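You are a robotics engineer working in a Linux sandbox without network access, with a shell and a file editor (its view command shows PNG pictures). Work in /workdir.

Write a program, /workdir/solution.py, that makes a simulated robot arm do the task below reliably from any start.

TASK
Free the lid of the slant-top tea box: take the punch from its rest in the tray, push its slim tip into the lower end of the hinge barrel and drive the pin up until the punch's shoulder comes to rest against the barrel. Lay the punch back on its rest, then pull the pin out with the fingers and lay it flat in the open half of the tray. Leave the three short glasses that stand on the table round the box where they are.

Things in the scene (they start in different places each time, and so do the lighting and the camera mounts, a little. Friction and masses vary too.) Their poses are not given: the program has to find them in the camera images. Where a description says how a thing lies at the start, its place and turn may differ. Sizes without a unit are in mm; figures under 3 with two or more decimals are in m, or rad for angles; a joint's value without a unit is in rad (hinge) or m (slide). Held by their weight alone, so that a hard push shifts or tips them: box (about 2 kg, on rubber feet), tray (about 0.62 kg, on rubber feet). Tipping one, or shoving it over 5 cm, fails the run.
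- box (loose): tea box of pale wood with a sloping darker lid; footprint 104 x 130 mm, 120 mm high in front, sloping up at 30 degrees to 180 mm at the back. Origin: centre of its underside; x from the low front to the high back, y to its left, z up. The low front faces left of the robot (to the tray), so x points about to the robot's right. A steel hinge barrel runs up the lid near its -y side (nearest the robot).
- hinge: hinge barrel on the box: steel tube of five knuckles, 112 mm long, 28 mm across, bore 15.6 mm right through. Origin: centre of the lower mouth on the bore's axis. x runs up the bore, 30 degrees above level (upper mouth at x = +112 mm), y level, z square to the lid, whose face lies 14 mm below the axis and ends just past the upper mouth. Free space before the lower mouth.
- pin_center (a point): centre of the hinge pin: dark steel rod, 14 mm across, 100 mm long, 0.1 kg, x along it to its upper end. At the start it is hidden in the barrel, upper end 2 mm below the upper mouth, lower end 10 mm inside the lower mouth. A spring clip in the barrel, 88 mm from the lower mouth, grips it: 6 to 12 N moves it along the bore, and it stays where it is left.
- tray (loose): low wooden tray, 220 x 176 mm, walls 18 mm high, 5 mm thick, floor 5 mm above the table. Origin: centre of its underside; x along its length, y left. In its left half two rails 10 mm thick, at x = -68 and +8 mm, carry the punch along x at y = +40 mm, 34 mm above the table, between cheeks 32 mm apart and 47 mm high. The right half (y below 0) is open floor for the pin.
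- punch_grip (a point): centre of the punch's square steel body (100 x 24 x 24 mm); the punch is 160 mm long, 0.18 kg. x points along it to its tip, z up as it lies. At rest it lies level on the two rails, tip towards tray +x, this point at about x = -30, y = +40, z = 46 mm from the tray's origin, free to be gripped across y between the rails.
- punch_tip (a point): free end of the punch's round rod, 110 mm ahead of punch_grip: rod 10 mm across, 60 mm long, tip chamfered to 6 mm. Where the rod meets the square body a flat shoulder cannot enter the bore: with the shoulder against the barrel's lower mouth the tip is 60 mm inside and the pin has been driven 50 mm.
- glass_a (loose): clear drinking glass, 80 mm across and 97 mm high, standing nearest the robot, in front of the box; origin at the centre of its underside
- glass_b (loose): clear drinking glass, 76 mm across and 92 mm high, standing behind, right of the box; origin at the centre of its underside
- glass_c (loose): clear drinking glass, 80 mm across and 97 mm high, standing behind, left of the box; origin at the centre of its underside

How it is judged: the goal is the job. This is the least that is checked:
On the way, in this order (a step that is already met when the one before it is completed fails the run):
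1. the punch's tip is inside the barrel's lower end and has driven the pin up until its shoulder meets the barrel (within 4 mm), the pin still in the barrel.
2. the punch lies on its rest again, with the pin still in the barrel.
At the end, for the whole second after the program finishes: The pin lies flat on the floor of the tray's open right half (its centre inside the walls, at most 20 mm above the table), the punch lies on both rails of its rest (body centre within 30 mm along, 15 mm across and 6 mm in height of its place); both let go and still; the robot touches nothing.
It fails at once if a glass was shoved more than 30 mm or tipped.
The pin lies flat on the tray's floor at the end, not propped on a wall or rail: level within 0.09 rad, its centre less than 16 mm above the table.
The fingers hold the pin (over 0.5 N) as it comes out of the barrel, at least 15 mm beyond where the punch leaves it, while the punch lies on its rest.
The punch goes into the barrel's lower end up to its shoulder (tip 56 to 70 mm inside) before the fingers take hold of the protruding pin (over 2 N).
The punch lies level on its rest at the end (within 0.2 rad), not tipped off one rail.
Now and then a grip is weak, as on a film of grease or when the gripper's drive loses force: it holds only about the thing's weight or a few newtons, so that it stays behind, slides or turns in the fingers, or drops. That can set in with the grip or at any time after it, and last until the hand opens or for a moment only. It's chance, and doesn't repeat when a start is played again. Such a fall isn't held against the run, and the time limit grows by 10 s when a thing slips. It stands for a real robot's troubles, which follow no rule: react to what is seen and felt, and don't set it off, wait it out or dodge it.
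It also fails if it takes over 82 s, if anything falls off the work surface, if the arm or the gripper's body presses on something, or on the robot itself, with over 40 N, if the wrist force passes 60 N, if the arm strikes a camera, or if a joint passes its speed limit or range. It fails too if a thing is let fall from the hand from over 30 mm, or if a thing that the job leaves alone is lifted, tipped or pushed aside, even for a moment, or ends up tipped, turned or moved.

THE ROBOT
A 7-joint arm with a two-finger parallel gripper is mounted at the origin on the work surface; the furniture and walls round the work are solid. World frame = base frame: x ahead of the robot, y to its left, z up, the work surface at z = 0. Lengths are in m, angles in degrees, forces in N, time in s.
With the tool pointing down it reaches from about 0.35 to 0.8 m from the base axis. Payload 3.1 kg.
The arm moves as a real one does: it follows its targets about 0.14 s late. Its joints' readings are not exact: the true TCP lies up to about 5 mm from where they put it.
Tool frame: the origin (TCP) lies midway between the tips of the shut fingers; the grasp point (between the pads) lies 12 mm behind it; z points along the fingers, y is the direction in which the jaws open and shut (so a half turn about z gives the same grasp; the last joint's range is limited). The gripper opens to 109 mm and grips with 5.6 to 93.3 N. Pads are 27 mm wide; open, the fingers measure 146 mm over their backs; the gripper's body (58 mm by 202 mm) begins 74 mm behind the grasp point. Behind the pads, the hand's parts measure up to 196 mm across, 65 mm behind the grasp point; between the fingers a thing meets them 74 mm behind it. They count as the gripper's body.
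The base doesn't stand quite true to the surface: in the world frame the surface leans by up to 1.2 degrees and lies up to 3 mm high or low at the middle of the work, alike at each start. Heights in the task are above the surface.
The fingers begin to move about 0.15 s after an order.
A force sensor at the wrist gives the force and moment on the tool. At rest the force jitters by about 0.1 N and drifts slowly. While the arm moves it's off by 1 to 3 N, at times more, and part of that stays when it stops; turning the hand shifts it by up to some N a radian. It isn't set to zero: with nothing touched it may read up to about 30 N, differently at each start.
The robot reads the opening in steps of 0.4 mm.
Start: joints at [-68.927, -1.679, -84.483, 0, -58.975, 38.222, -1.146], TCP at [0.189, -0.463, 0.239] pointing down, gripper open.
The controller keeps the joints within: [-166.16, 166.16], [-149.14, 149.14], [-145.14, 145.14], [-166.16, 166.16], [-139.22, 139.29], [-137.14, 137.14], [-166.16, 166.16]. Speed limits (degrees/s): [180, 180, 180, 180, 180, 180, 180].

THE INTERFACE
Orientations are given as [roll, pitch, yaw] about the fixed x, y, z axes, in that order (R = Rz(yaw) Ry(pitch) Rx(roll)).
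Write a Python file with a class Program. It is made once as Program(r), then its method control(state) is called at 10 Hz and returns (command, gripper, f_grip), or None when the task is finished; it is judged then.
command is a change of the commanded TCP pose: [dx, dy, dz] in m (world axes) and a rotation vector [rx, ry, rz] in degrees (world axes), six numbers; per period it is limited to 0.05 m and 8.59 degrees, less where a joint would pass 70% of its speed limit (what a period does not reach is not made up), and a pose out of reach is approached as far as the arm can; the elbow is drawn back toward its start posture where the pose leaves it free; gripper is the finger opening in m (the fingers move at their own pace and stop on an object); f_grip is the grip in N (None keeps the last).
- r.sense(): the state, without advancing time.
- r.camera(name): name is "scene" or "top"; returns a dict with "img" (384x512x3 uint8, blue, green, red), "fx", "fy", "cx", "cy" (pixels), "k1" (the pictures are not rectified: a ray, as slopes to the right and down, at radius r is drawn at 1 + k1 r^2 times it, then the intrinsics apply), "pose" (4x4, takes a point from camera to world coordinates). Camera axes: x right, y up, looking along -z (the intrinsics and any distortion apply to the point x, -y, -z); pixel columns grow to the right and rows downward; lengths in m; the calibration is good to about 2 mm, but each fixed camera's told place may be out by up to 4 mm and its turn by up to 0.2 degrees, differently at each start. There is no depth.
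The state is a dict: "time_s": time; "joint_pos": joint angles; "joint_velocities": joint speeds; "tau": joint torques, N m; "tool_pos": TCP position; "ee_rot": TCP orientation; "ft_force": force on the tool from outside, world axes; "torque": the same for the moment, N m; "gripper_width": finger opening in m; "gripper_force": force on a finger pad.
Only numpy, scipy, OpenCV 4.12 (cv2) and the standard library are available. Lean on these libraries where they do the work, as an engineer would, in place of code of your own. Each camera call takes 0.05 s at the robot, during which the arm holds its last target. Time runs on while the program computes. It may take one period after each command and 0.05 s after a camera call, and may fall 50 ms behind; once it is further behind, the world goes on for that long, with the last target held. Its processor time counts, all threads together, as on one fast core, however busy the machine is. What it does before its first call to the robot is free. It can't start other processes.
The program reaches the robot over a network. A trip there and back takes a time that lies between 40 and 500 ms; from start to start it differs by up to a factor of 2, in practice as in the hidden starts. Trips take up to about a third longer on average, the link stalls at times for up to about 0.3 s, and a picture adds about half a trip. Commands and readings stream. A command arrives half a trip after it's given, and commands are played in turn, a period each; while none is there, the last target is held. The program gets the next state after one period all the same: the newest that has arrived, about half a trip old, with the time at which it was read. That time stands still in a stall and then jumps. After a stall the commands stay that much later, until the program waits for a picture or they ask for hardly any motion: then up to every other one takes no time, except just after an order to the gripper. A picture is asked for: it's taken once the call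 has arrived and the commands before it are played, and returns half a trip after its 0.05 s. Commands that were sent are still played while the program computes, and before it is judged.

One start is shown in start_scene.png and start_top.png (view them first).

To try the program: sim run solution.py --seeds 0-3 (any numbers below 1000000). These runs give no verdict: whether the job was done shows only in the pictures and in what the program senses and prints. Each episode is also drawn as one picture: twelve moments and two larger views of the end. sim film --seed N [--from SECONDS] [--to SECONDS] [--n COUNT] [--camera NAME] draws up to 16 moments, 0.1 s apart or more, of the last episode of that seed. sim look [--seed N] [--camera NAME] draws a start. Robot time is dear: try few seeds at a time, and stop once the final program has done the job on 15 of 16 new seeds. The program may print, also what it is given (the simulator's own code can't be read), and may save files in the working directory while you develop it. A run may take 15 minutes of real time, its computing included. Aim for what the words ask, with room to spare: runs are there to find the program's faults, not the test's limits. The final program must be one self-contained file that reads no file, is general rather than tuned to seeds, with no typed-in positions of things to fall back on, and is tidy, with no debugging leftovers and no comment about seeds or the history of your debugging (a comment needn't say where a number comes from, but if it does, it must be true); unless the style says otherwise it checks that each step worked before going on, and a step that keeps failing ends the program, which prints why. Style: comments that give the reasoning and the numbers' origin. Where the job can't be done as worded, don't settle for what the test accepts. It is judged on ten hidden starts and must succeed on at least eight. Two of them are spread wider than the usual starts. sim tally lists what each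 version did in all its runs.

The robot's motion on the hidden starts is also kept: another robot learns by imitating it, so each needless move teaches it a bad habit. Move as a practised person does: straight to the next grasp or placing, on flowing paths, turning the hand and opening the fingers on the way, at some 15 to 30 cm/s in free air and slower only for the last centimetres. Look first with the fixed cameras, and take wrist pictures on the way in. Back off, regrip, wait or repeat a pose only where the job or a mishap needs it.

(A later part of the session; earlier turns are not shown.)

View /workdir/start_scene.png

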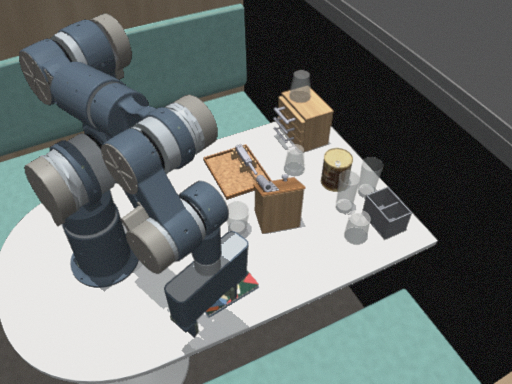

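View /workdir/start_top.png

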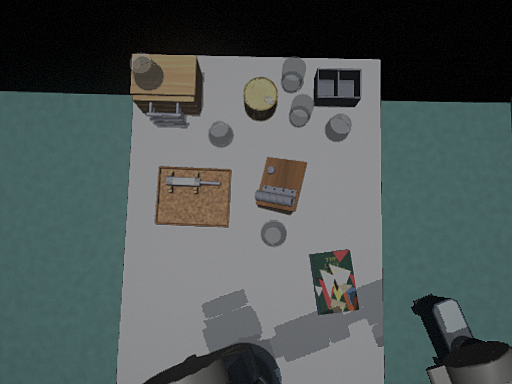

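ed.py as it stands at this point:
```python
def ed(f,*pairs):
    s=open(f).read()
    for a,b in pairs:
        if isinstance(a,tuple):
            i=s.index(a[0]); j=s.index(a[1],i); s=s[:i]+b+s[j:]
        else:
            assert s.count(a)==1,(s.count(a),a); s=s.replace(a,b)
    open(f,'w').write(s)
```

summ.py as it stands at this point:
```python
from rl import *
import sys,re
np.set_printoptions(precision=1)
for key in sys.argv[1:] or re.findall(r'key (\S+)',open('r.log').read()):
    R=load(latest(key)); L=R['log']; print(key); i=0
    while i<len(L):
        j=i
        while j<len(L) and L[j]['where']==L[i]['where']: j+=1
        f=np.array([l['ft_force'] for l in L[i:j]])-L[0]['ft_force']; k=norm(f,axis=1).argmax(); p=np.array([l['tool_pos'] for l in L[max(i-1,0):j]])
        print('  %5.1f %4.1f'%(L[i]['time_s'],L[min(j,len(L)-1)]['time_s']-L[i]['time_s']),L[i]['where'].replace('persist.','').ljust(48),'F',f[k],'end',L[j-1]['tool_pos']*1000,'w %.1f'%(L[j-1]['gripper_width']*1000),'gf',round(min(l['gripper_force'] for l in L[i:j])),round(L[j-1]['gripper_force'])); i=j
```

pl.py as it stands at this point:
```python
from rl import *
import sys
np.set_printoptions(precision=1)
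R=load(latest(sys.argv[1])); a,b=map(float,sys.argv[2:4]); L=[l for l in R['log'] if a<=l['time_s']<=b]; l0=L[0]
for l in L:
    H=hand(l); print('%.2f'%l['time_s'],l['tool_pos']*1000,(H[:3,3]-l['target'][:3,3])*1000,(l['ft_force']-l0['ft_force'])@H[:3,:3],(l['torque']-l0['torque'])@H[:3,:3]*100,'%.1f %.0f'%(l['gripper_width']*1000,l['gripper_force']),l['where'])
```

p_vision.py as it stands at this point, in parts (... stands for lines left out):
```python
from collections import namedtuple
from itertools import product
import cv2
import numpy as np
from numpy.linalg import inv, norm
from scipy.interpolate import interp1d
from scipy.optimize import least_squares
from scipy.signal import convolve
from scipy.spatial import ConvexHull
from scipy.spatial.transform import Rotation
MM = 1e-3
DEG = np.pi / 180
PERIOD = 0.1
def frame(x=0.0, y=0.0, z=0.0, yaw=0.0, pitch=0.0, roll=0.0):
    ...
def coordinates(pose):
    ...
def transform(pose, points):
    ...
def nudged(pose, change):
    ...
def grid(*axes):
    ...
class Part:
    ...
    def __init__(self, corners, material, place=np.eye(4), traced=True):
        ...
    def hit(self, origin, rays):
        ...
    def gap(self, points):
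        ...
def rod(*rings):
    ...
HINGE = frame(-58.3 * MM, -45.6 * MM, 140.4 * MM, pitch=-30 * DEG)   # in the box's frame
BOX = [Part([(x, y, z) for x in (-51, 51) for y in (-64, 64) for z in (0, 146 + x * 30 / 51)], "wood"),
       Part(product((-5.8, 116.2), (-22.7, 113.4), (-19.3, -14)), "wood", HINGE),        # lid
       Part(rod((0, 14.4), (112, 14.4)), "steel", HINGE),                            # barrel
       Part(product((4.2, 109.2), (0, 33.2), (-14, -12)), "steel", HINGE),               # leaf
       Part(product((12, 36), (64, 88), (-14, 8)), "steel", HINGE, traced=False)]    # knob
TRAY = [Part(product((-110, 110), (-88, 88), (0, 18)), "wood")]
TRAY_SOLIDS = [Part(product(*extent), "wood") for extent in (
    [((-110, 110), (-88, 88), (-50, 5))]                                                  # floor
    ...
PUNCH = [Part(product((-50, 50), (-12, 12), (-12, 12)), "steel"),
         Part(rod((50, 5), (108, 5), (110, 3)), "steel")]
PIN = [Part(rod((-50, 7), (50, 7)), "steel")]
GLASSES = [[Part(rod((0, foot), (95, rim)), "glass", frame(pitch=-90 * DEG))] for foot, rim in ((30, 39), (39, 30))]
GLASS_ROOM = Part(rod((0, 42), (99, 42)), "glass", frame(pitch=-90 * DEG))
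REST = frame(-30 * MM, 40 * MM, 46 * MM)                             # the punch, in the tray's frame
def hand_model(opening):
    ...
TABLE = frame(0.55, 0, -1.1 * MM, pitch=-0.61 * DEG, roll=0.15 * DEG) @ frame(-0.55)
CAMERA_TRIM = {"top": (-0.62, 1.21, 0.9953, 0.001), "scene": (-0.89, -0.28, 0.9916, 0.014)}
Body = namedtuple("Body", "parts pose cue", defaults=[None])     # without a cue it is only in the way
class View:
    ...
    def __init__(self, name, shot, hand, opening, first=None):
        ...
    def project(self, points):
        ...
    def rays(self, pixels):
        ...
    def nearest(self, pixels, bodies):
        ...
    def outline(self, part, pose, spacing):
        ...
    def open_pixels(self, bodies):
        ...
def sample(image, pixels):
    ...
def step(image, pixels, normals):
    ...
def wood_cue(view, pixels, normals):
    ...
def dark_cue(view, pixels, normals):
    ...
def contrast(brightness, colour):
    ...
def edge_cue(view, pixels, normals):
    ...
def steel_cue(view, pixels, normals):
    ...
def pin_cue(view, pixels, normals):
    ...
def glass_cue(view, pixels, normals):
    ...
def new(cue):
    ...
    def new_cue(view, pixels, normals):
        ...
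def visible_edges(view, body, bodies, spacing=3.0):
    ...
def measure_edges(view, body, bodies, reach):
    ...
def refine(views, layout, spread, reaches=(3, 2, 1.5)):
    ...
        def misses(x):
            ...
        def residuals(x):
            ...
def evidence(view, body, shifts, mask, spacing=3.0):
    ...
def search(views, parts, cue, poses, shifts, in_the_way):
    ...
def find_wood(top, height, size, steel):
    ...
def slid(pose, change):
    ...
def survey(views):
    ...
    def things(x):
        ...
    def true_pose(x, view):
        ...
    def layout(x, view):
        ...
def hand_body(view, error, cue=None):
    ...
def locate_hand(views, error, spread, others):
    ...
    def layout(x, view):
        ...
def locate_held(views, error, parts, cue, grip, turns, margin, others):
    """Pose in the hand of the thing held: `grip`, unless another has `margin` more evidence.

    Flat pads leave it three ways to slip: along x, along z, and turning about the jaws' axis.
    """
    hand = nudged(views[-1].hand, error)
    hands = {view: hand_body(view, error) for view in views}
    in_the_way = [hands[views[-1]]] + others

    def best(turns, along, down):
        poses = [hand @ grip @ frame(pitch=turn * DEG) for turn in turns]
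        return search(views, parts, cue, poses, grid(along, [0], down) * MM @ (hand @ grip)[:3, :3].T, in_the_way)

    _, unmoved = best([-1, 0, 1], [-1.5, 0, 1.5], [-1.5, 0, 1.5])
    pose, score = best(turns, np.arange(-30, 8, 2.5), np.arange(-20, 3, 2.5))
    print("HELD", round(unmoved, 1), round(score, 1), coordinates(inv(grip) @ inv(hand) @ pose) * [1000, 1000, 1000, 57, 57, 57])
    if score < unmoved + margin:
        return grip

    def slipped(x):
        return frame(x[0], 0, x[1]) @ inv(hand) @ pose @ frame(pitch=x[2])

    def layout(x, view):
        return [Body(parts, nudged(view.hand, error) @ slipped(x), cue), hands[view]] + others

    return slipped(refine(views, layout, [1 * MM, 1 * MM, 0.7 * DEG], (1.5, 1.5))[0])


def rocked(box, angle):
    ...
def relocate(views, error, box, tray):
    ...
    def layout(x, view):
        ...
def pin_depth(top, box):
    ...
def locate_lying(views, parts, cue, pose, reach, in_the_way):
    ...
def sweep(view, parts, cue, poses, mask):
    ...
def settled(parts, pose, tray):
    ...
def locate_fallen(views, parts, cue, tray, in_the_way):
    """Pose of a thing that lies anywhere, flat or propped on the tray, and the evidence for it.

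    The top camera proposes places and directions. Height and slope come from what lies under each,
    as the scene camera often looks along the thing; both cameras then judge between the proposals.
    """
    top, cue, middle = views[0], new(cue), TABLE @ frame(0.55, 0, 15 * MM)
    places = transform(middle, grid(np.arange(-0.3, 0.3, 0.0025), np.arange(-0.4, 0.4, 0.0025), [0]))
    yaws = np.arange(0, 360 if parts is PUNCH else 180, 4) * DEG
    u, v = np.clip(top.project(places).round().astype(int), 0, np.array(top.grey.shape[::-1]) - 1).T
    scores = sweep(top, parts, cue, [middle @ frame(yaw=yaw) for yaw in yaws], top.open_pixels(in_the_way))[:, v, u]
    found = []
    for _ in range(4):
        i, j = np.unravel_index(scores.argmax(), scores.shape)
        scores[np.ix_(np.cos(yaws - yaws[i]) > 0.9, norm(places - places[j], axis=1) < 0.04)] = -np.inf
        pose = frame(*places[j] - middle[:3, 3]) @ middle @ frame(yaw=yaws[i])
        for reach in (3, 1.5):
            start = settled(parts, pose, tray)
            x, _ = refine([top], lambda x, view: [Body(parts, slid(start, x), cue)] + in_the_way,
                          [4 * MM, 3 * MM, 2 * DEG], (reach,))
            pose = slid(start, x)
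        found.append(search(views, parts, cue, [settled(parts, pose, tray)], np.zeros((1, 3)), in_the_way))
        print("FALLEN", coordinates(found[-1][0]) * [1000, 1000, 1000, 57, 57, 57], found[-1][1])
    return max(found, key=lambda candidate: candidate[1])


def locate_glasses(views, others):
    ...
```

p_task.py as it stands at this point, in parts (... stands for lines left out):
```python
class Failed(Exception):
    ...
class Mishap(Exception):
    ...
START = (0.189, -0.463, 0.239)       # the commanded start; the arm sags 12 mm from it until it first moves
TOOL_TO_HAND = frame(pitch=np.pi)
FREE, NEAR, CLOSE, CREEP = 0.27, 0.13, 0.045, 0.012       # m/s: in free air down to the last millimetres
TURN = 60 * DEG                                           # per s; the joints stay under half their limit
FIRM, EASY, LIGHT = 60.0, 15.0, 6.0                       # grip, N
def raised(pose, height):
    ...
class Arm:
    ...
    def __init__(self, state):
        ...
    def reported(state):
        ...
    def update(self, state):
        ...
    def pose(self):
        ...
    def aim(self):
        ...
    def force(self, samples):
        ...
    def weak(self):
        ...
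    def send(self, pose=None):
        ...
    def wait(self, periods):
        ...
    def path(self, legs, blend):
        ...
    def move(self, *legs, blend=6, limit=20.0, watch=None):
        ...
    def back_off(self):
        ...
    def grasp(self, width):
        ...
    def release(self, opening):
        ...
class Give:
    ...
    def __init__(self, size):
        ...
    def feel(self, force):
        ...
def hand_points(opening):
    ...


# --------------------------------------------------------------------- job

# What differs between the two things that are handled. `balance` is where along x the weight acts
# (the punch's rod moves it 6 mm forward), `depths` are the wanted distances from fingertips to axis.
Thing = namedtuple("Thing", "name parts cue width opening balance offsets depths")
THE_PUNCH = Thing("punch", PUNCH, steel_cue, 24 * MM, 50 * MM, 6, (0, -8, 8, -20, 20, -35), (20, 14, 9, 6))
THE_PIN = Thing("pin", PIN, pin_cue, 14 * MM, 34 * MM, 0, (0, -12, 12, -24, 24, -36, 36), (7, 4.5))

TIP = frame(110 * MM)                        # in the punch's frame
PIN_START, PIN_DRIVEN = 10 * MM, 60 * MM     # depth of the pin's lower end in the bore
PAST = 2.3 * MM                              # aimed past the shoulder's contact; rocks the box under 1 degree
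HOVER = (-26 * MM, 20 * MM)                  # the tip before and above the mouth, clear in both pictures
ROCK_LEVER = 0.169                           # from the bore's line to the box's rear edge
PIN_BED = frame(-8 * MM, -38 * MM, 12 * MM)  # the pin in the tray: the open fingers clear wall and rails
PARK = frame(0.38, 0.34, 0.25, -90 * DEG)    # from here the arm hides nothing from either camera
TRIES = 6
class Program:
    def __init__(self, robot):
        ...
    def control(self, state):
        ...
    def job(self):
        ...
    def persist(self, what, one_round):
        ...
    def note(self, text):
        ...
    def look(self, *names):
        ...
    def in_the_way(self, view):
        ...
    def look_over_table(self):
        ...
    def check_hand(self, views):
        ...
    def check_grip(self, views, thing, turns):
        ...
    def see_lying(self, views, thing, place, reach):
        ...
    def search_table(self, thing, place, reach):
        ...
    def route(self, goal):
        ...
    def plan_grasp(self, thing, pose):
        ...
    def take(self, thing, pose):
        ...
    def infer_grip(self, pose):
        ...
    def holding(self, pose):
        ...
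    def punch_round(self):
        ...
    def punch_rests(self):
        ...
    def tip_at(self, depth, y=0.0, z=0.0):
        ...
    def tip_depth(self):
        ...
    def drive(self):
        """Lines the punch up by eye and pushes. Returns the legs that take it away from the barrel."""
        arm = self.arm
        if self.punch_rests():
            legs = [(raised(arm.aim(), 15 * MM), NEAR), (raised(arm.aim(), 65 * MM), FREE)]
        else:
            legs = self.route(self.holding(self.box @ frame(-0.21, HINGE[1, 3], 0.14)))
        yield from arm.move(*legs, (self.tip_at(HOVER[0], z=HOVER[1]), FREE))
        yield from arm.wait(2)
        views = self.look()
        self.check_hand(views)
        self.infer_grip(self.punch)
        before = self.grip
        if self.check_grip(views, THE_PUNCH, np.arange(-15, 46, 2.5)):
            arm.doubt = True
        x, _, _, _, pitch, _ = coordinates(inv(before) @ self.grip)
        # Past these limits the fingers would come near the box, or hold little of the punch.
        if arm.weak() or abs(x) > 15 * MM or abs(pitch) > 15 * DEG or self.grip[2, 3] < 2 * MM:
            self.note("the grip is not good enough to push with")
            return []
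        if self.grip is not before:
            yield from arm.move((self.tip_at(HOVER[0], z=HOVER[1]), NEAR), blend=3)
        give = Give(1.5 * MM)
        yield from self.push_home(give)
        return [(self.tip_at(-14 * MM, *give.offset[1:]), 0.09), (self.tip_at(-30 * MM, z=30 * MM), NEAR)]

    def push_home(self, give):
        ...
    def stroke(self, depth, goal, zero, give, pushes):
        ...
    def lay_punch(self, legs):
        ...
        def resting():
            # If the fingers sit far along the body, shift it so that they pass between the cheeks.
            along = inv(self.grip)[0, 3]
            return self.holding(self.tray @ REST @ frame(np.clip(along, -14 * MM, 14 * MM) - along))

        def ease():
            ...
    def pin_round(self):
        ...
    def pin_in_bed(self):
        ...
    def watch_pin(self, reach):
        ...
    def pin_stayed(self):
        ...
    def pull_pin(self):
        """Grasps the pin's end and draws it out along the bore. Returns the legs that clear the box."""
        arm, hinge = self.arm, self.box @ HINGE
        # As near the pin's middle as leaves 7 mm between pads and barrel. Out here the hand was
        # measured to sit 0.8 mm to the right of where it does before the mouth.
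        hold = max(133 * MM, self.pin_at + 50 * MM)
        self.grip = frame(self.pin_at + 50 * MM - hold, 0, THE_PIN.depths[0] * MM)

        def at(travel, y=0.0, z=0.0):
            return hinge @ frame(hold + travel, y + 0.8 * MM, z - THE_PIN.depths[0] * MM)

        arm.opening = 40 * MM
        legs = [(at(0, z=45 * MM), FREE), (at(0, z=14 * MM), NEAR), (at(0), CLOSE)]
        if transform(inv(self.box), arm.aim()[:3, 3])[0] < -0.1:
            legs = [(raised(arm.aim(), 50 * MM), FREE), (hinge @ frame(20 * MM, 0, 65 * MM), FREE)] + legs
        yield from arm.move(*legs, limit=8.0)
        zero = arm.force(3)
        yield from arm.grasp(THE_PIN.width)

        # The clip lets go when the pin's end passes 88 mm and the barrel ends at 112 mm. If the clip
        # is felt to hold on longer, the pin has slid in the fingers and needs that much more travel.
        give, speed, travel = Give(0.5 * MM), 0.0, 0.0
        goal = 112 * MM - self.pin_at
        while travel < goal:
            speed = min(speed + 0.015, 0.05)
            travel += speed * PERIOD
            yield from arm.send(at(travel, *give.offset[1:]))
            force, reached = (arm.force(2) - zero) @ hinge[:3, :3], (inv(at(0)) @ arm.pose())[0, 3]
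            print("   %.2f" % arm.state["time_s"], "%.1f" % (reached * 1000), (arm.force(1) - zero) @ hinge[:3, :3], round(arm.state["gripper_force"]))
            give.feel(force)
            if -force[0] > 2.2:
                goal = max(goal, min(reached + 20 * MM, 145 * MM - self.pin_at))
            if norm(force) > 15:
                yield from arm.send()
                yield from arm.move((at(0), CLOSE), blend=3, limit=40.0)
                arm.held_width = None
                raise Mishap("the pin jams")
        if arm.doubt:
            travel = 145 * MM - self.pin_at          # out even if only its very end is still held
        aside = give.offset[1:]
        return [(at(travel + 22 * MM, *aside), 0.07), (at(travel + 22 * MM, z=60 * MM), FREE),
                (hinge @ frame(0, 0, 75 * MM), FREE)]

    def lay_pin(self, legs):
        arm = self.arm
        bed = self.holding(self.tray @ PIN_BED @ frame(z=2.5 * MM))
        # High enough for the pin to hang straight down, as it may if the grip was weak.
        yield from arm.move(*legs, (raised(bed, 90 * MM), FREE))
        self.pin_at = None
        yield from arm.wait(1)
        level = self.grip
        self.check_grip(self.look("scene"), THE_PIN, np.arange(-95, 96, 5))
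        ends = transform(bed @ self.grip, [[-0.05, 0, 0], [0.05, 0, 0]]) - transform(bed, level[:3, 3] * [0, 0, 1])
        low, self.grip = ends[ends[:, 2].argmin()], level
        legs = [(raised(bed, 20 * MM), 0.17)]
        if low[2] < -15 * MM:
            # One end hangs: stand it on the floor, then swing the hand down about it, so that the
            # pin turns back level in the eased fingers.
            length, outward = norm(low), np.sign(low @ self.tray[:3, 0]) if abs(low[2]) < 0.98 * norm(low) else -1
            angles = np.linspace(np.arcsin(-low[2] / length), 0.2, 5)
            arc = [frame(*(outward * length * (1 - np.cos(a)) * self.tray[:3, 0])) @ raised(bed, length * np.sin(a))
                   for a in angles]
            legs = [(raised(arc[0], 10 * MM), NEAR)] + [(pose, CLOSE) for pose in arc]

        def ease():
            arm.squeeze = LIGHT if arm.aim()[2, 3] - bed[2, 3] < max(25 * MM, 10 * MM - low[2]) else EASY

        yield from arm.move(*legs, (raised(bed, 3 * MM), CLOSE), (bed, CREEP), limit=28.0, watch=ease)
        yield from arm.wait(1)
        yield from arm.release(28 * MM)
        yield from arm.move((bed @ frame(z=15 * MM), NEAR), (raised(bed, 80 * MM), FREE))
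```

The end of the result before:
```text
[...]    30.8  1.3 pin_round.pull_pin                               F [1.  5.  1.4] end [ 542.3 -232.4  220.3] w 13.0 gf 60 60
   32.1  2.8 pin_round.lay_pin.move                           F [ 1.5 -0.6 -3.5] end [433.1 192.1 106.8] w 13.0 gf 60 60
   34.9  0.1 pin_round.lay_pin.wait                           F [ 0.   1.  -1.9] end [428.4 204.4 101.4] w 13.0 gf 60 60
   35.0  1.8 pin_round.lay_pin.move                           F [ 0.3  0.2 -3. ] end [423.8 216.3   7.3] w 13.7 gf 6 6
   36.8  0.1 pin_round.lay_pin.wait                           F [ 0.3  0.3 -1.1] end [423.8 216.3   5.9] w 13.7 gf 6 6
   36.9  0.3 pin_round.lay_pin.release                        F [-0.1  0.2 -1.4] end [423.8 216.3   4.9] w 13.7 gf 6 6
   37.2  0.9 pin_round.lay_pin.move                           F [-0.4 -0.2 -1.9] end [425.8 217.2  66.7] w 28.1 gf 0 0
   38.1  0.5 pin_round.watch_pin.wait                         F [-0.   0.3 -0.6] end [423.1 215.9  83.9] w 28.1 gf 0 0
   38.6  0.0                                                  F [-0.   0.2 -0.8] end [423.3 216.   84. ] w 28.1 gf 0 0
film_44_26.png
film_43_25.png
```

```bash
cd /workdir && python - <<'E'
from ed import ed
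ed('p_vision.py',("np.arange(0, 360 if parts is PUNCH else 180, 4) * DEG","np.arange(-180, 180 if parts is PUNCH else 0, 4) * DEG       # the pin's two ends are alike"),
("        poses = [hand @ grip @ frame(pitch=turn * DEG) for turn in turns]\n",
 "        poses = [hand @ pads @ frame(pitch=turn * DEG) @ inv(pads) @ grip for turn in turns]\n"),
("    in_the_way = [hands[views[-1]]] + others\n","    in_the_way = [hands[views[-1]]] + others\n    pads = grip @ frame(inv(grip)[0, 3])         # the point of its axis that lies between the pads\n"))
ed('p_task.py',("(0, -8, 8, -20, 20, -35)","(0, -8, 8, -20, 20, -32)"),("np.clip(along, -14 * MM, 14 * MM)","np.clip(along, -15 * MM, 15 * MM)"),
(("        return [(at(travel + 22 * MM, *aside), 0.07)","    def lay_pin"),
'''        # Up 88 mm: even if the pin swings down in the fingers, it clears the barrel on the way back.
        return [(at(travel + 22 * MM, *aside), 0.07), (at(travel + 22 * MM, z=88 * MM), FREE),
                (hinge @ frame(15 * MM, 0, 81 * MM), FREE)]

'''),
("raised(bed, length * np.sin(a))","raised(bed, (length - 9 * MM) * np.sin(a))"))
E
cat p_vision.py p_task.py p_dev.py | python -c "
import sys; s=sys.stdin.read()
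a='return hinge @ frame(hold + travel, y + 0.8 * MM, z - THE_PIN.depths[0] * MM)'
assert a in s
s=s.replace(a,'return hinge @ frame(hold + 3*MM + travel, y + 0.8 * MM, z) @ frame(pitch=55*DEG) @ frame(z=-THE_PIN.depths[0] * MM)')
open('dev.py','w').write(s)"; sim run dev.py --seeds 27 > r.log; cat r.log >> all.log; grep -vE '^       [0-9]|printed:|GLASS|SURVEY' r.log; python summ.py | tail -n +9
```

```text
seed 27: ran (31.74 s, 0.59 s of it while the program computed)
  peaks (forces smoothed over 0.04 s; joint_speed as a share of its limit): {'wrist_N': 6.68, 'joint_speed': 0.39}
    key 0.35684
    HAND [ 2.1  1.1 -0. ] 0.81
    HELD 46.3 45.6 [ 2.5  0.   2.5 -0.   0.  -0. ]
    PUSHED depth 62.3 rock 0.11 pin 59.2 rise 0.7 [0. 0. 0.]
    PUSHED depth 65.3 rock 1.14 pin 60.7 rise 2.1 [0. 0. 0.]
    HELD 38.2 37.8 [  0.    0.  -10.7  -0.   -7.5   0. ]
    LYING 35.6 1.0 [-3.6 -1.4  0.   0.2]
    HELD -4.4 8.8 [ -8.    0.  -38.3  -0.  -54.7   0. ]
    25.4 s: the pin has slipped in the fingers
    LYING 26.4 0.93 [ 1.3 -3.3  0.   0.1]
    LYING 26.4 0.93 [-0.1 -3.3  0.   0.1]
    Done at 30.4 s.
seed 27 drawn, picture: /workdir/pics/film_45_27.png
1 run
   11.4  0.2 punch_round.drive.push_home.wait                 F [-0.4  4.4 -4. ] end [553.3 -36.4 101.6] w 23.8 gf 60 60
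   11.6  2.7 punch_round.lay_punch.move                       F [-0.4  4.5 -3.3] end [531.5 200.2  85.6] w 23.8 gf 60 60
   14.3  0.2 punch_round.lay_punch.wait                       F [-0.2  0.5 -2.1] end [525.4 227.   86.5] w 23.8 gf 60 60
   14.5  2.0 punch_round.lay_punch.move                       F [-1.  -0.2 -2.8] end [525.3 234.3  26.1] w 24.1 gf 8 8
   16.5  0.3 punch_round.lay_punch.release                    F [-1.7 -0.7  5.3] end [525.8 234.6  25.7] w 24.1 gf 8 8
   16.8  3.6 pin_round.pull_pin.move                          F [-0.3 -3.1  1.9] end [ 538.6 -170.8  208.3] w 40.0 gf 0 0
   20.4  0.5 pin_round.pull_pin.grasp                         F [-0.9 -0.1 -1.2] end [ 538.7 -175.3  200.4] w 14.8 gf 0 1
   20.9  1.2 pin_round.pull_pin                               F [ 2.   3.7 -0.4] end [ 535.  -209.2  219.3] w 13.0 gf 60 60
   22.1  3.0 pin_round.lay_pin.move                           F [-1.7 -0.8 -2.6] end [456.2 178.  113. ] w 13.0 gf 60 60
   25.1  0.1 pin_round.lay_pin.wait                           F [-2.3  0.5 -0.5] end [449.9 191.1 106.2] w 13.0 gf 60 60
   25.2  3.2 pin_round.lay_pin.move                           F [-0.9 -1.4  1.8] end [442.9 206.    6.7] w 13.7 gf 6 6
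   28.4  0.2 pin_round.lay_pin.wait                           F [-0.6 -0.7  0.3] end [442.9 206.    6.7] w 13.7 gf 6 6
   28.6  0.3 pin_round.lay_pin.release                        F [-0.9 -0.6  0.3] end [443.1 206.1   5.5] w 13.7 gf 6 6
   28.9  0.9 pin_round.lay_pin.move                           F [-0.1 -0.5 -2.2] end [445.1 206.9  67.4] w 28.1 gf 0 0
   29.8  0.5 pin_round.watch_pin.wait                         F [-0.8 -0.8  0.5] end [442.2 205.8  84.4] w 28.1 gf 0 0
   30.3  0.0                                                  F [-0.3 -0.3 -0.4] end [442.5 205.9  84.6] w 28.1 gf 0 0
```

```bash
cd /workdir && grep -E '^       [0-9]|PUSHED' r.log | head -60; python summ.py | head -10; python pl.py 0.35684 14.3 17
```

View /workdir/pics/film_45_27.png

```text
       7.38 -26.4 [ 0.  -0.2  0.3] 60
       7.47 -26.4 [-0.1 -0.2  0.5] 60
       7.58 -25.8 [-0.2 -0.4  0.2] 60
       7.67 -23.7 [-0.5 -0.2  0.5] 60
       7.77 -20.4 [ 0.5 -0.2  0.1] 60
       7.78 -20.1 [ 0.7 -0.4 -0.2] 60
       7.98 -13.6 [ 0.6  0.3 -0.8] 60
       8.07 -13.4 [-0.6 -0.6  0.4] 60
       8.18 -12.0 [-0.1  0.7  0.4] 60
       8.28 -8.9 [-0.2  0.4 -0.7] 60
       8.38 -6.1 [ 0.1  0.1 -0.1] 60
       8.48 -4.0 [ 0.1  0.3 -0. ] 60
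       8.58 -1.8 [ 0.1 -0.2 -0.4] 36
       8.67 0.0 [ 0.2  0.2 -0.2] 36
       8.78 2.6 [-0.3  0.4  0.1] 36
       8.88 4.8 [-0.4  0.1 -0.1] 36
       8.98 7.1 [-0.3 -0.6 -0.4] 36
       9.08 9.3 [-0.5 -0.3  0.2] 36
       9.18 10.8 [-2.1 -0.3 -0.3] 36
       9.28 13.4 [-3.4 -0.2 -0.2] 60
       9.38 17.4 [-3.1 -0.5 -0.2] 60
       9.48 22.1 [-3.2 -0.3 -0.1] 60
       9.57 25.9 [-3.  -0.7 -0.9] 60
       9.68 30.0 [-3.7 -0.3 -0.9] 60
       9.78 34.4 [-2.7 -0.6 -0.3] 60
       9.88 38.1 [-3.3  0.1 -0.7] 60
       9.98 42.4 [-3.2  0.2 -0.3] 60
       10.07 46.1 [-3.1  0.3 -0.6] 60
       10.18 50.4 [-3.3 -0.3 -0.7] 60
       10.28 54.0 [-2.8  0.  -0.6] 60
       10.38 56.7 [-2.8  0.  -0.1] 60
       10.48 58.3 [-3.4 -0.5 -0.3] 60
    PUSHED depth 62.3 rock 0.11 pin 59.2 rise 0.7 [0. 0. 0.]
       11.17 61.7 [-3.6 -0.3 -0.1] 60
       11.27 61.8 [-5.2 -0.4  0.5] 60
       11.37 62.7 [-5.5 -0.4  0.1] 60
    PUSHED depth 65.3 rock 1.14 pin 60.7 rise 2.1 [0. 0. 0.]
       20.99 -0.3 [0.5 0.6 1.7] 60
       21.08 -0.2 [-0.2  0.7  2.1] 60
       21.19 0.2 [-3.2  2.4  2.5] 60
       21.29 1.9 [-2.5  1.7  2.3] 60
       21.38 4.4 [-2.3  2.3  1.7] 60
       21.49 7.9 [-2.7  1.5  1.5] 60
       21.58 10.6 [-2.8  2.   1.3] 60
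       21.68 13.5 [-2.6  2.   0.9] 60
       21.78 16.3 [-2.7  2.6  0.7] 60
       21.88 19.2 [-2.7  1.6  0.4] 60
       21.98 22.5 [ 0.2 -0.3 -0.7] 60
       22.09 25.4 [-0.6  0.3 -0. ] 60
0.35684
    0.0  4.7 punch_round.take.move                            F [-1.   1.9  0.9] end [526.1 231.9  33.5] w 50.0 gf 0 0
    4.7  0.5 punch_round.take.grasp                           F [-0.3 -1.  -1.3] end [527.2 231.8  25. ] w 24.8 gf 0 1
    5.2  1.5 punch_round.drive.move                           F [-0.  -1.  -3.9] end [559.   77.4  76.1] w 23.8 gf 60 60
    6.7  0.2 punch_round.drive.wait                           F [-0.5 -1.6 -2.1] end [562.5  55.4  73.6] w 23.8 gf 60 60
    6.9  3.6 punch_round.drive.push_home.stroke               F [-0.4  2.3 -4. ] end [554.2 -30.1  98. ] w 23.8 gf 36 60
   10.5  0.2 punch_round.drive.push_home.wait                 F [-0.3  2.3 -3.6] end [553.8 -32.6  99.3] w 23.8 gf 60 60
   10.7  0.7 punch_round.drive.push_home.stroke               F [-0.3  4.3 -3.5] end [553.6 -34.6 100.4] w 23.8 gf 60 60
   11.4  0.2 punch_round.drive.push_home.wait                 F [-0.4  4.4 -4. ] end [553.3 -36.4 101.6] w 23.8 gf 60 60
   11.6  2.7 punch_round.lay_punch.move                       F [-0.4  4.5 -3.3] end [531.5 200.2  85.6] w 23.8 gf 60 60
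14.30 [527.6 216.7  86.2] [  2.5 -17.4   1.3] [0. 0. 0.] [0. 0. 0.] 23.8 60 persist.punch_round.lay_punch.wait
14.40 [525.4 227.   86.5] [ 0.3 -7.1  1.5] [ 0.9 -1.2  0.6] [ -2.3 -10.3  -0.9] 23.8 60 persist.punch_round.lay_punch.wait
14.51 [525.  232.1  85.7] [-0.1 -2.   1.4] [ 0.6 -0.4  0.1] [  3.6 -14.8  -0.5] 23.8 60 persist.punch_round.lay_punch.move
15.03 [525.  234.1  84.3] [-0.1 -0.   2.7] [ 0.9 -0.4  0.2] [  4.2 -21.4  -0.8] 23.8 60 persist.punch_round.lay_punch.move
15.13 [525.2 234.2  84.3] [0.1 0.1 8.6] [ 1.  -0.5  0. ] [  4.3 -20.5   0.1] 23.8 60 persist.punch_round.lay_punch.move
15.22 [525.5 234.3  84. ] [ 0.4  0.2 17.1] [ 0.9 -0.1  0.3] [  2.  -21.6  -0.9] 23.8 60 persist.punch_round.lay_punch.move
15.32 [526.3 234.7  82.6] [ 1.2  0.6 25.4] [ 1.  -0.3  0.9] [  3.9 -21.5  -0. ] 23.8 60 persist.punch_round.lay_punch.move
15.43 [526.3 234.7  75.8] [ 1.2  0.6 27. ] [0.7 0.4 1.3] [  3.7 -21.1  -0.2] 23.8 60 persist.punch_round.lay_punch.move
15.53 [525.2 234.2  66.3] [ 0.1  0.1 23.8] [ 1.1 -0.5 -0.4] [  3.4 -21.    0.2] 23.8 60 persist.punch_round.lay_punch.move
15.62 [524.6 233.9  57. ] [-0.5 -0.2 19.3] [ 0.8 -0.7 -0.6] [  2.7 -22.    1.7] 24.1 8 persist.punch_round.lay_punch.move
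15.73 [524.2 233.9  47.9] [-0.8 -0.2 13.9] [ 1.2  0.2 -0.3] [  2.8 -21.4  -0.5] 24.1 8 persist.punch_round.lay_punch.move
15.83 [524.6 234.   41.8] [-0.5 -0.1 11. ] [ 1.2 -0.3 -0.1] [  3.2 -20.7  -0. ] 24.1 8 persist.punch_round.lay_punch.move
15.93 [525.1 234.3  37.5] [0.  0.2 8.9] [ 0.4 -0.9  0.4] [  3.7 -19.3  -0.1] 24.1 8 persist.punch_round.lay_punch.move
16.02 [525.4 234.4  34.2] [0.3 0.3 7.1] [0.9 0.1 0.2] [  4.3 -21.1  -0.3] 24.1 8 persist.punch_round.lay_punch.move
16.13 [525.3 234.3  30.8] [0.2 0.2 4.7] [ 1.5 -0.6 -0.1] [  4.2 -22.2   0.5] 24.1 8 persist.punch_round.lay_punch.move
16.23 [525.2 234.3  28.4] [0.1 0.2 2.9] [ 1.3 -0.4 -0.1] [  3.6 -21.6  -0.1] 24.1 8 persist.punch_round.lay_punch.move
16.32 [525.2 234.3  27. ] [0.1 0.2 1.7] [ 1.2 -0.2 -0.1] [  3.1 -21.2  -0.2] 24.1 8 persist.punch_round.lay_punch.move
16.43 [525.3 234.3  26.1] [0.2 0.2 0.8] [ 1.6 -0.7  2.4] [ -2.3 -19.8   0.9] 24.1 8 persist.punch_round.lay_punch.move
16.53 [525.7 234.6  25.9] [0.6 0.5 0.6] [ 1.1 -0.9  2.6] [ -2.2 -15.7   1.5] 24.1 8 persist.punch_round.lay_punch.release
16.62 [525.8 234.6  25.8] [0.7 0.5 0.5] [ 1.6 -0.9  6.1] [ -0.7 -22.8   0.1] 24.1 8 persist.punch_round.lay_punch.release
16.73 [525.8 234.6  25.7] [0.7 0.5 0.5] [ 1.4 -1.3  7.5] [-11.9 -26.1  -0.6] 24.1 8 persist.punch_round.lay_punch.release
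16.83 [525.6 234.5  24.9] [ 0.5  0.4 -1.8] [0.8 0.3 1.3] [  7.2 -18.5  -0.9] 32.0 0 persist.pin_round.pull_pin.move
```

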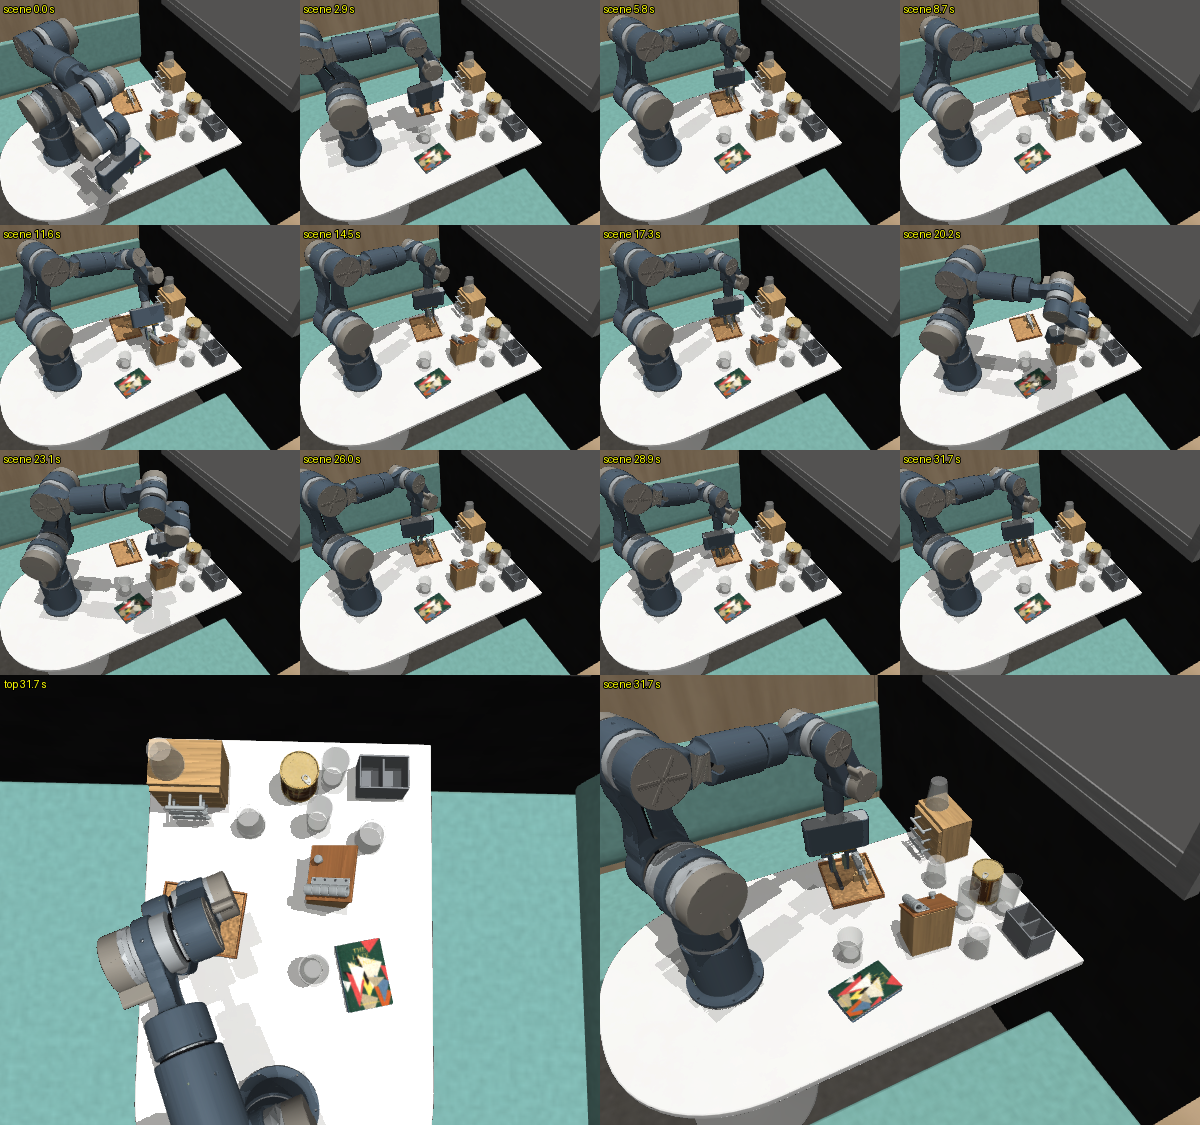

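```bash
cd /workdir && echo '{"any":["lay_pin.move",10,3]}' > inj.json; cat p_vision.py p_task.py p_dev.py inj.py | python -c "
import sys; s=sys.stdin.read()
a='        give = Give(1.5 * MM)\n'
assert a in s
s=s.replace(a,a+'        if not hasattr(self,\"did\"): self.did=1; self.grip = frame(z=7*MM) @ self.grip\n')
open('dev.py','w').write(s)"; sim run dev.py --seeds 28 > r.log; cat r.log >> all.log; grep -vE '^       [0-9]|printed:|GLASS|SURVEY' r.log; python summ.py
```

```text
seed 28: ran (39.18 s, 1.43 s of it while the program computed)
  peaks (forces smoothed over 0.04 s; joint_speed as a share of its limit): {'wrist_N': 7.3, 'joint_speed': 0.25}
    key 0.34219
    HAND [-0.6  3.4 -0. ] 0.69
    HELD 41.3 41.3 [ 5.   0.   2.5 -0.   0.  -0. ]
    8.8 s: the tip missed the bore
    PUSHED depth 62.3 rock 0.84 pin 59.2 rise 1.2 [0. 0. 0.]
    HELD 41.0 39.9 [ 0.  0.  0. -0.  0.  0.]
    LYING 30.9 1.0 [-1.1 -1.5  0.   0.1]
    INJECT ['lay_pin.move', 10, 3] 23.2167
    23.9 s: the fingers lost their hold
    LYING -26.5 0.12 [  5.5 -40.3  -0.  -20.4]
    FALLEN [ 597.4   43.5    6.5 -131.2    0.5    0.4] 48.369152
    FALLEN [579.5 199.7  33.7 -84.2  25.    0.7] 3.63795
    FALLEN [ 568.     9.2    6.1 -129.3    0.5    0.4] 12.62342
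    FALLEN [ 847.8 -280.9    8.3  -91.5    0.2    0.6] -7.9422016
    HELD 14.6 17.3 [ -5.1   0.  -10.3  -0.   -5.   -0. ]
    LYING 30.6 0.94 [ 0.9 -3.1  0.   0.1]
    LYING 30.5 0.94 [ 1.  -3.2  0.   0.2]
    Done at 37.9 s.
seed 28 drawn, picture: /workdir/pics/film_46_28.png
1 run
0.34219
    0.0  5.0 punch_round.take.move                            F [-1.2  0.4 -2.3] end [568. 244.  30.] w 50.0 gf 0 0
    5.0  0.4 punch_round.take.grasp                           F [-0.2  0.5 -0.1] end [568.5 243.8  25.8] w 40.3 gf 0 0
    5.4  1.5 punch_round.drive.move                           F [ 2.5  1.1 -5.3] end [600.7 114.6  76.5] w 23.8 gf 60 60
    6.9  0.2 punch_round.drive.wait                           F [ 0.5  0.3 -3. ] end [604.1  96.5  73.2] w 23.8 gf 60 60
    7.1  1.7 punch_round.drive.push_home.stroke               F [ 0.2  5.3 -4.3] end [595.3  58.8  64.3] w 23.8 gf 60 60
    8.8  0.6 punch_round.drive.push_home.move                 F [ 0.4  6.7 -4.6] end [594.9  60.4  63.1] w 23.8 gf 60 60
    9.4  0.1 punch_round.drive.push_home.wait                 F [-0.8  0.8 -2.4] end [596.   64.4  63. ] w 23.8 gf 60 60
    9.5  2.6 punch_round.drive.push_home.stroke               F [ 0.9  4.8 -4.5] end [581.1  12.3  99.2] w 23.8 gf 60 60
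   12.1  0.2 punch_round.drive.push_home.wait                 F [ 0.9  5.6 -4.5] end [580.7  10.9 100. ] w 23.8 gf 60 60
   12.3  2.7 punch_round.lay_punch.move                       F [ 1.   5.8 -3.7] end [572.7 226.8  88. ] w 23.8 gf 60 60
   15.0  0.2 punch_round.lay_punch.wait                       F [-0.6  0.  -3. ] end [568.1 243.6  87.6] w 23.8 gf 60 60
   15.2  1.9 punch_round.lay_punch.move                       F [ 0.2  0.5 -2.5] end [568.4 246.3  26.1] w 24.1 gf 8 8
   17.1  0.5 punch_round.lay_punch.release                    F [-0.1  0.2 -2.2] end [568.7 246.4  25.4] w 24.8 gf 0 0
   17.6  3.0 pin_round.pull_pin.move                          F [-1.7 -1.2 -2.2] end [ 540.  -127.7  201.7] w 40.0 gf 0 0
   20.6  0.5 pin_round.pull_pin.grasp                         F [-0.6  0.8  0.5] end [ 540. -130.  199.] w 14.8 gf 0 1
   21.1  1.2 pin_round.pull_pin                               F [ 1.9  3.2 -4.7] end [ 529.6 -163.5  218.7] w 13.0 gf 60 60
   22.3  1.6 pin_round.lay_pin.move                           F [-0.5 -1.6 -2.5] end [568.1 -24.6 236.2] w 10.8 gf 0 0
   23.9  0.4 pin_round.release                                F [-1.8  2.7 -2.5] end [564.6  39.  199.6] w 7.2 gf 0 0
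   24.3  2.0 pin_round.search_table.move                      F [ 2.4 -3.4  0.7] end [401.3 303.5 249.8] w 33.8 gf 0 0
   26.3  0.2 pin_round.search_table.wait                      F [ 0.3  0.4 -0.7] end [384.7 328.6 249.5] w 33.8 gf 0 0
   26.5  4.4 pin_round.take.move                              F [ 1.6 -2.2 -0.1] end [614.6  58.2   6.8] w 33.8 gf 0 0
   30.9  0.4 pin_round.take.grasp                             F [-0.9  0.1 -0.4] end [614.8  58.2   2.4] w 27.0 gf 0 0
   31.3  2.6 pin_round.lay_pin.move                           F [-3.   0.4 -3.7] end [498.1 235.1 131.5] w 13.0 gf 60 60
   33.9  0.1 pin_round.lay_pin.wait                           F [-0.1  1.3 -3. ] end [492.7 242.2 115. ] w 13.0 gf 60 60
   34.0  1.9 pin_round.lay_pin.move                           F [-0.   0.  -3.2] end [490.5 245.7   9.8] w 13.7 gf 6 6
   35.8  0.1 pin_round.lay_pin.wait                           F [-0.3 -0.  -1.4] end [490.6 245.9   9.2] w 13.7 gf 6 6
   35.9  0.4 pin_round.lay_pin.release                        F [-0.1  0.1 -1.3] end [490.5 245.8   8.7] w 18.0 gf 0 0
   36.3  0.9 pin_round.lay_pin.move                           F [-0.8  0.3 -1.6] end [492.1 246.8  66.8] w 28.1 gf 0 0
   37.2  0.5 pin_round.watch_pin.wait                         F [-0.2  0.1  0.9] end [489.5 245.6  87.4] w 28.1 gf 0 0
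   37.7  0.0                                                  F [ 0.1  0.2 -0.3] end [489.7 245.7  87.6] w 28.1 gf 0 0
```

```bash
cd /workdir && wc -l cal*.py; cat cal2.py | head -60; echo ------; cat cal3.py | head -50; echo -----; cat cal4.py | head -50; which pyflakes flake8 pycodestyle; python -m pyflakes --version; grep -h 'SURVEY' all.log | head -30
```

```text
   34 cal.py
   65 cal2.py
   73 cal3.py
   65 cal4.py
  237 total
from cal import *
from scipy.sparse import lil_matrix
import sys
np.set_printoptions(precision=2,suppress=True,linewidth=160)
fs=sorted(glob.glob('data/cap_*.pkl')); S=[]
for f in fs:
    d=pickle.load(open(f,'rb')); vs=[View(d['top']),View(d['scene'])]; v=vs[0]
    bl=blobs(v)
    t=min((rect(v,c,.018) for c in bl),key=lambda r:abs(r[3]-220)+abs(r[4]-176))
    b=min((rect(v,c,.15) for c in bl),key=lambda r:abs(r[3]-110)+abs(r[4]-150))
    S.append(dict(vs=vs,x=np.r_[b[0]+.003,b[1],b[2],t[:3],0,0,0,np.zeros(12)]))
keys=['hx','hy','hz','lx0','lx1','ly0','ly1','lt','bx','by','fx0','fx1','fy','R','tx','ty']
g=dict(G0); tab=np.zeros(3)
def table(tab): return pose((.55,0,tab[0]),(tab[1],tab[2],0))@pose((-.55,0,0))
def frames(x,tab):
    B=table(tab)@pose((x[0],x[1],0),(0,0,x[2])); Tr=table(tab)@pose((x[3],x[4],0),(0,0,x[5]))
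    return B,Tr,Tr@pose((-.03+x[6],.04+x[7],.046),(0,0,x[8]))
def cam(v,e):
    T=v.told.copy(); T[:3,3]+=e[:3]; T[:3,:3]=cv2.Rodrigues(e[3:].copy())[0]@T[:3,:3]; return T
for it,reach in enumerate([5,4,3,2,1.5,1.5,1.5]):
    bp,tp=boxparts(g),trayparts(g)
    for s in S:
        F=frames(s['x'],tab); bodies=list(zip([bp,tp,PUNCH],F)); s['obs']=[]; s['bodies']=bodies
        for k,v in enumerate(s['vs']):
            v.T=cam(v,s['x'][9+6*k:15+6*k])
            for i in range(3):
                if i==2 and it<2: continue
                for o in wood_edges(v,bodies,i,reach):
                    o['k']=k;o['i']=i;o['w']=(o['st']>4)*1.0; s['obs'].append(o)
    def res(z,split=False):
        gg=dict(g); gg.update(zip(keys,z[3:3+len(keys)]*1000)); V=[verts(gg),tverts(gg),[p.v for p in PUNCH]]; out=[]
        for n,s in enumerate(S):
            x=z[NG+21*n:NG+21*n+21]; F=frames(x,z[:3]); C=[cam(v,x[9+6*k:15+6*k]) for k,v in enumerate(s['vs'])]; r=[]
            for o in s['obs']:
                a,b,w=o['info']; vv=V[o['i']][o['j']]; P=vv[a]*(1-w)+vv[b]*w
                o['r']=((s['vs'][o['k']].project(apply(F[o['i']],P),C[o['k']])-o['q'])*o['n']).sum(1)*o['w']
                r.append(o['r']/.3)
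            r.append(x[9:]/np.tile([.002]*3+[.0016]*3,2)*.7); r.append(x[6:9]/[.005,.003,.03])
            out.append(np.concatenate(r))
        out.append((z[3:NG]*1000-[G0[k] for k in keys])/(1 if it<1 else 10))
        return out if split else np.concatenate(out)
    NG=3+len(keys); z=np.r_[tab,[g[k]/1000 for k in keys],np.concatenate([s['x'] for s in S])]
    L=[len(r) for r in res(z,1)]; sp=lil_matrix((sum(L),len(z))); sp[:,:NG]=1; c=np.r_[0,np.cumsum(L)]
    for n in range(len(S)): sp[c[n]:c[n+1],NG+21*n:NG+21*n+21]=1
    from scipy.optimize._numdiff import approx_derivative
    for _ in range(3):
        r=res(z); J=approx_derivative(res,z,method='2-point',abs_step=1e-6,sparsity=sp).toarray()
        w=1/(1+(r/(reach))**2)
        for n in range(len(S)): w[c[n+1]-15:c[n+1]]=1
        z=z-np.linalg.solve(J.T@(J*w[:,None]),J.T@(w*r))
    r=res(z)
    tab=z[:3]; g.update(zip(keys,z[3:NG]*1000))
    for n,s in enumerate(S): s['x']=z[NG+21*n:NG+21*n+21]
    print(it,np.median(np.abs(r))*.3,tab*[1000,57.3,57.3],{k:round(float(g[k]),1) for k in keys})
for s in S: print(s['x']*np.r_[1000,1000,57.3,1000,1000,57.3,1000,1000,57.3,np.tile([1000]*3+[57.3]*3,2)])
for k in range(2):
  for i,j in[(0,0),(0,1),(0,2),(0,3),(1,0),(2,0),(2,1)]:
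    r=np.concatenate([o['r'][o['w']>0] for s in S for o in s['obs'] if(o['k'],o['i'],o['j'])==(k,i,j)]+[[0]]); print(k,i,j,len(r),np.median(r).round(2),(1.48*np.median(abs(r-np.median(r)))).round(2))
cols=[]
for n in(3,4,13):
------
from exp2 import *
from scipy.optimize._numdiff import approx_derivative
np.set_printoptions(precision=2,suppress=True,linewidth=180)
H0=dict(bx=29,by=101,r=10,z0=-86,z1=-186,fx=13.5,fo=18.5,fi=7,fz=0,pz=-42,pi=0)
def hverts(g,w):
    a=np.arange(4)*np.pi/6; r=g['r']
    V=[[(sx*(g['bx']-r+r*np.cos(t)),sy*(g['by']-r+r*np.sin(t)),z) for t in a for sx in(-1,1) for sy in(-1,1) for z in(g['z0'],g['z1'])]]
    for s in(-1,1):
        V.append(block((-g['fx'],g['fx']),(s*(w+g['fi']),s*(w+g['fo'])),(-80,g['fz'])))
        V.append(block((-13.5,13.5),(s*(w+g['pi']),s*(w+8)),(g['pz'],g['fz'])))
    V.append(block((-22,22),(-max(w+46,52),max(w+46,52)),(-86,-76)))
    V.append(block((-24,24),(-24,24),(-300,-180)))
    return [np.array(v,float)*MM for v in V]
def hparts(g,w): return [Part(v/MM,'hand',edges=i<5) for i,v in enumerate(hverts(g,w))]
def tool(st):
    T=np.eye(4); T[:3,:3]=Rot.from_euler('xyz',st['ee_rot'],degrees=True).as_matrix(); T[:3,3]=st['tool_pos']; return T
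def any_edges(view,bodies,i,reach,step=3.0):
    parts,T=bodies[i]; out=[]
    for j,p in enumerate(parts):
        if not p.edges: continue
        P,q,n,info=outline(view,p,T,step)
        ids,m=first_hit(view,np.vstack([q-.3*n,q+.3*n,q+1.5*n]),bodies)
        ids=ids.reshape(3,-1); m=m.reshape(3,-1)
        ok=(ids[0]==p)&(m[1]!=p.mat)&(m[2]!=p.mat)&(m[1]!='hand')
        if not ok.any(): continue
        s,g=profiles(view.img,q[ok],n[ok],reach)
        off,st=peak(s,np.linalg.norm(g,axis=-1),reach)
        out.append(dict(j=j,P=P[ok],q=q[ok]+off[:,None]*n[ok],n=n[ok],st=st,off=off,info=[x[ok] for x in info]))
    return out
import glob
if __name__=='__main__':
  S=[]
  for f in sorted(glob.glob('data/exp2*')):
    L,P=pickle.load(open(f,'rb')); import exp2
    keep=[]; V0=exp2.View
    exp2.View=lambda c:(keep.append(V0(c)),keep[-1])[1]
    F=survey(P[0]); exp2.View=V0
    for k in range(1,9):
        vs=[View(P[k][n]) for n in('top','scene')]
        for v,u in zip(vs,keep): v.T=u.T
        S.append(dict(vs=vs,F=F,T=tool(P[k]['st']),w=P[k]['st']['gripper_width']*500,x=np.r_[0,0,-.0065,0,0,0],k=k,held=k in(4,5,6,7)))
  keys=list(H0); g=dict(H0); NG=len(keys)
  def TT(s,x): T=s['T'].copy(); T[:3,3]+=x[:3]; T[:3,:3]=cv2.Rodrigues(x[3:].copy())[0]@T[:3,:3]; return T
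  for reach in(4,3,2,1.5,1.5):
    for s in S:
        T=TT(s,s['x']); s['bodies']=[(hparts(g,s['w']),T),(boxparts(G0),s['F'][0]),(PUNCH,T@inv(pose((0,0,-.012),(0,np.pi,0))) if s['held'] else s['F'][2])]; s['obs']=[]
        for k,v in enumerate(s['vs']):
            if k==0 and s['k'] not in(4,5,6,8): continue
            for o in any_edges(v,s['bodies'],0,reach): o['k']=k; s['obs'].append(o)
    def res(z):
-----
from rl import *
import p_vision as pv, sys
from scipy.sparse import lil_matrix
from scipy.optimize._numdiff import approx_derivative
E0=np.array([.0005,.0068,-.0064,0,0,0])
S=[];seen=set()
def add(first,others):
    told={v.name:v.pose.copy() for v in first}; T,_=survey(first); F={v.name:v for v in first}; obs=[]
    e=E0
    things=[Body(BOX,T[0],wood_cue),Body(TRAY,T[1],wood_cue)]
    for v in first:
        for i in(0,1): obs.append((v,i,*measure_edges(v,things[i],things+[Body(PUNCH,T[2])],1.5)))
    es,fit=locate_hand(first,E0,.005,[])
    for v in first: hb=hand_body(v,es,dark_cue); obs.append((v,2,*measure_edges(v,hb,[hb],1.5)))
    out=[es[:3]*1000,fit]
    for n,(g,use) in enumerate(others):
        vs=[v for v in g(F) if v.name in use]
        e1,fit=locate_hand(vs,e,.004 if n==0 else .002,[Body(BOX,T[0])])
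        if n==0: e=e1; out+= [e[:3]*1000,fit]
        for v in vs: hb=hand_body(v,e1,dark_cue); obs.append((v,3,*measure_edges(v,hb,[hb,Body(BOX,T[0])],1.5)))
    print(*out)
    c=[coordinates(inv(TABLE)@t)[[0,1,3]] for t in T[:2]]
    S.append(dict(obs=obs,told=told,x=np.r_[c[0],c[1],np.zeros(12)]))
for f in sorted(glob.glob('data/run_*')):
    G=looks(load(f))
    add(views(G[0]),[(lambda F,g=G[k]:views(g,F),use) for k,use in((1,'top scene'),(2,'top scene'),(3,'scene'),(5,'scene'),(6,'scene')) if k<len(G)]); seen.add(f[9:14])
for f in sorted(glob.glob('data/exp2*')):
    L,P=pickle.load(open(f,'rb')); seen.add(f[10:15])
    add(mk(P[0]),[(lambda F,p=P[k]:mk(p,(F['top'],F['scene'])),use) for k,use in((4,'top scene'),(5,'top scene'),(6,'top scene'),(7,'scene'),(8,'top scene'))])
for f in sorted(glob.glob('data/cap_*')):
    if f[9:14] not in seen: add(mk(pickle.load(open(f,'rb'))),[])
NG=14
TOUCH=[[.5205,-.2601,-.0024],[.3502,.2002,-.0024]]
for f in sorted(glob.glob('data/run_*')):
    L=[l for l in load(f)['log'] if l['where']=='release' and l['opening']==.03]
    if L: TOUCH.append(L[0]['tool_pos']-[0,0,.0058])
TOUCH=np.array(TOUCH); print(TOUCH*1000)
def proj(v,P,T,tr):
    l=(P-T[:3,3])@T[:3,:3]; s=l[:,:2]/l[:,2:]*[-1,1]
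    return s*(1+(v.k1+tr[3])*(s**2).sum(1,keepdims=True))*v.focal*(1+tr[2])+v.centre+tr[:2]*1000
def res(z,split=False):
    tab=frame(.55,0,z[8],0,z[9],z[10])@frame(-.55); out=[]
    for n,s in enumerate(S):
        x=z[NG+18*n:NG+18*n+18]; r=[]; C={k:nudged(s['told'][k],x[6+6*j:12+6*j]) for j,k in enumerate(('top','scene'))}
        for v,i,P,q,nr,w in s['obs']:
            T=slid(tab,x[3*i:3*i+3]) if i<2 else frame(*z[11:14])@v.hand if i==2 else v.hand
            r.append(((proj(v,transform(T,P),C[v.name],z[:4] if v.name=='top' else z[4:8])-q)*nr).sum(1)*w/(.3 if i<2 else .5))
        r.append(x[6:]/np.tile([.0023]*3+[.002]*3,2)*1.5); out.append(np.concatenate(r))
    out.append(np.r_[z[:NG]/np.r_[[.003,.003,.01,.02]*2,1,1,1,.005,.005,.005],transform(inv(tab),TOUCH)[:,2]/.0004])
    return out if split else np.concatenate(out)
/bin/pyflakes
4.1.0 Python 3.13.15 on Linux
    SURVEY [ 96.  98. 100.] [-1.   0.9  0. ] 0.85
    SURVEY [ 96. 100. 100.] [ 1.7 -0.7  0. ] 0.75
    SURVEY [100.  94. 100.] [2.1 2.9 0. ] 0.69
    SURVEY [100.  84. 100.] [-0.4 -0.3  0. ] 0.71
    SURVEY [ 99.  89. 100.] [-2.2  0.8  0. ] 0.81
    SURVEY [ 97.  97. 100.] [-0.1  2.2  0. ] 0.78
    SURVEY [100.  90. 100.] [-0.5  0.4  0. ] 0.73
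    SURVEY [99. 89. 97.] [-1.4  2.2  0. ] 0.74
    SURVEY [99. 81. 99.] [-1.2 -0.6  0. ] 0.67
    SURVEY [ 96.  99. 100.] [0.2 1.2 0. ] 0.76
    SURVEY [ 95.  89. 100.] [-1.2 -0.   0. ] 0.79
    SURVEY [99. 91. 99.] [2.2 1.1 0. ] 0.72
    SURVEY [100.  95. 100.] [-0.3  2.7  0. ] 0.71
    SURVEY [100. 100. 100.] [ 0.2 -4.   0. ] 0.87
    SURVEY [99. 92. 89.] [0.7 2.2 0. ] 0.67
    SURVEY [94. 86. 98.] [-4.2 -1.2  0. ] 0.65
    SURVEY [ 99.  99. 100.] [-1.5 -0.8  0. ] 0.71
    SURVEY [ 93.  99. 100.] [-0.3  5.6  0. ] 0.73
    SURVEY [100.  90. 100.] [-2.  -4.8  0. ] 0.68
    SURVEY [ 99.  84. 100.] [-1.4  4.1  0. ] 0.77
    SURVEY [ 99.  86. 100.] [1.8 1.1 0. ] 0.7
    SURVEY [100.  94. 100.] [-0.9  3.4  0. ] 0.73
which: no flake8 in (/usr/local/sbin:/usr/local/bin:/usr/sbin:/usr/bin:/sbin:/bin)
which: no pycodestyle in (/usr/local/sbin:/usr/local/bin:/usr/sbin:/usr/bin:/sbin:/bin)
```

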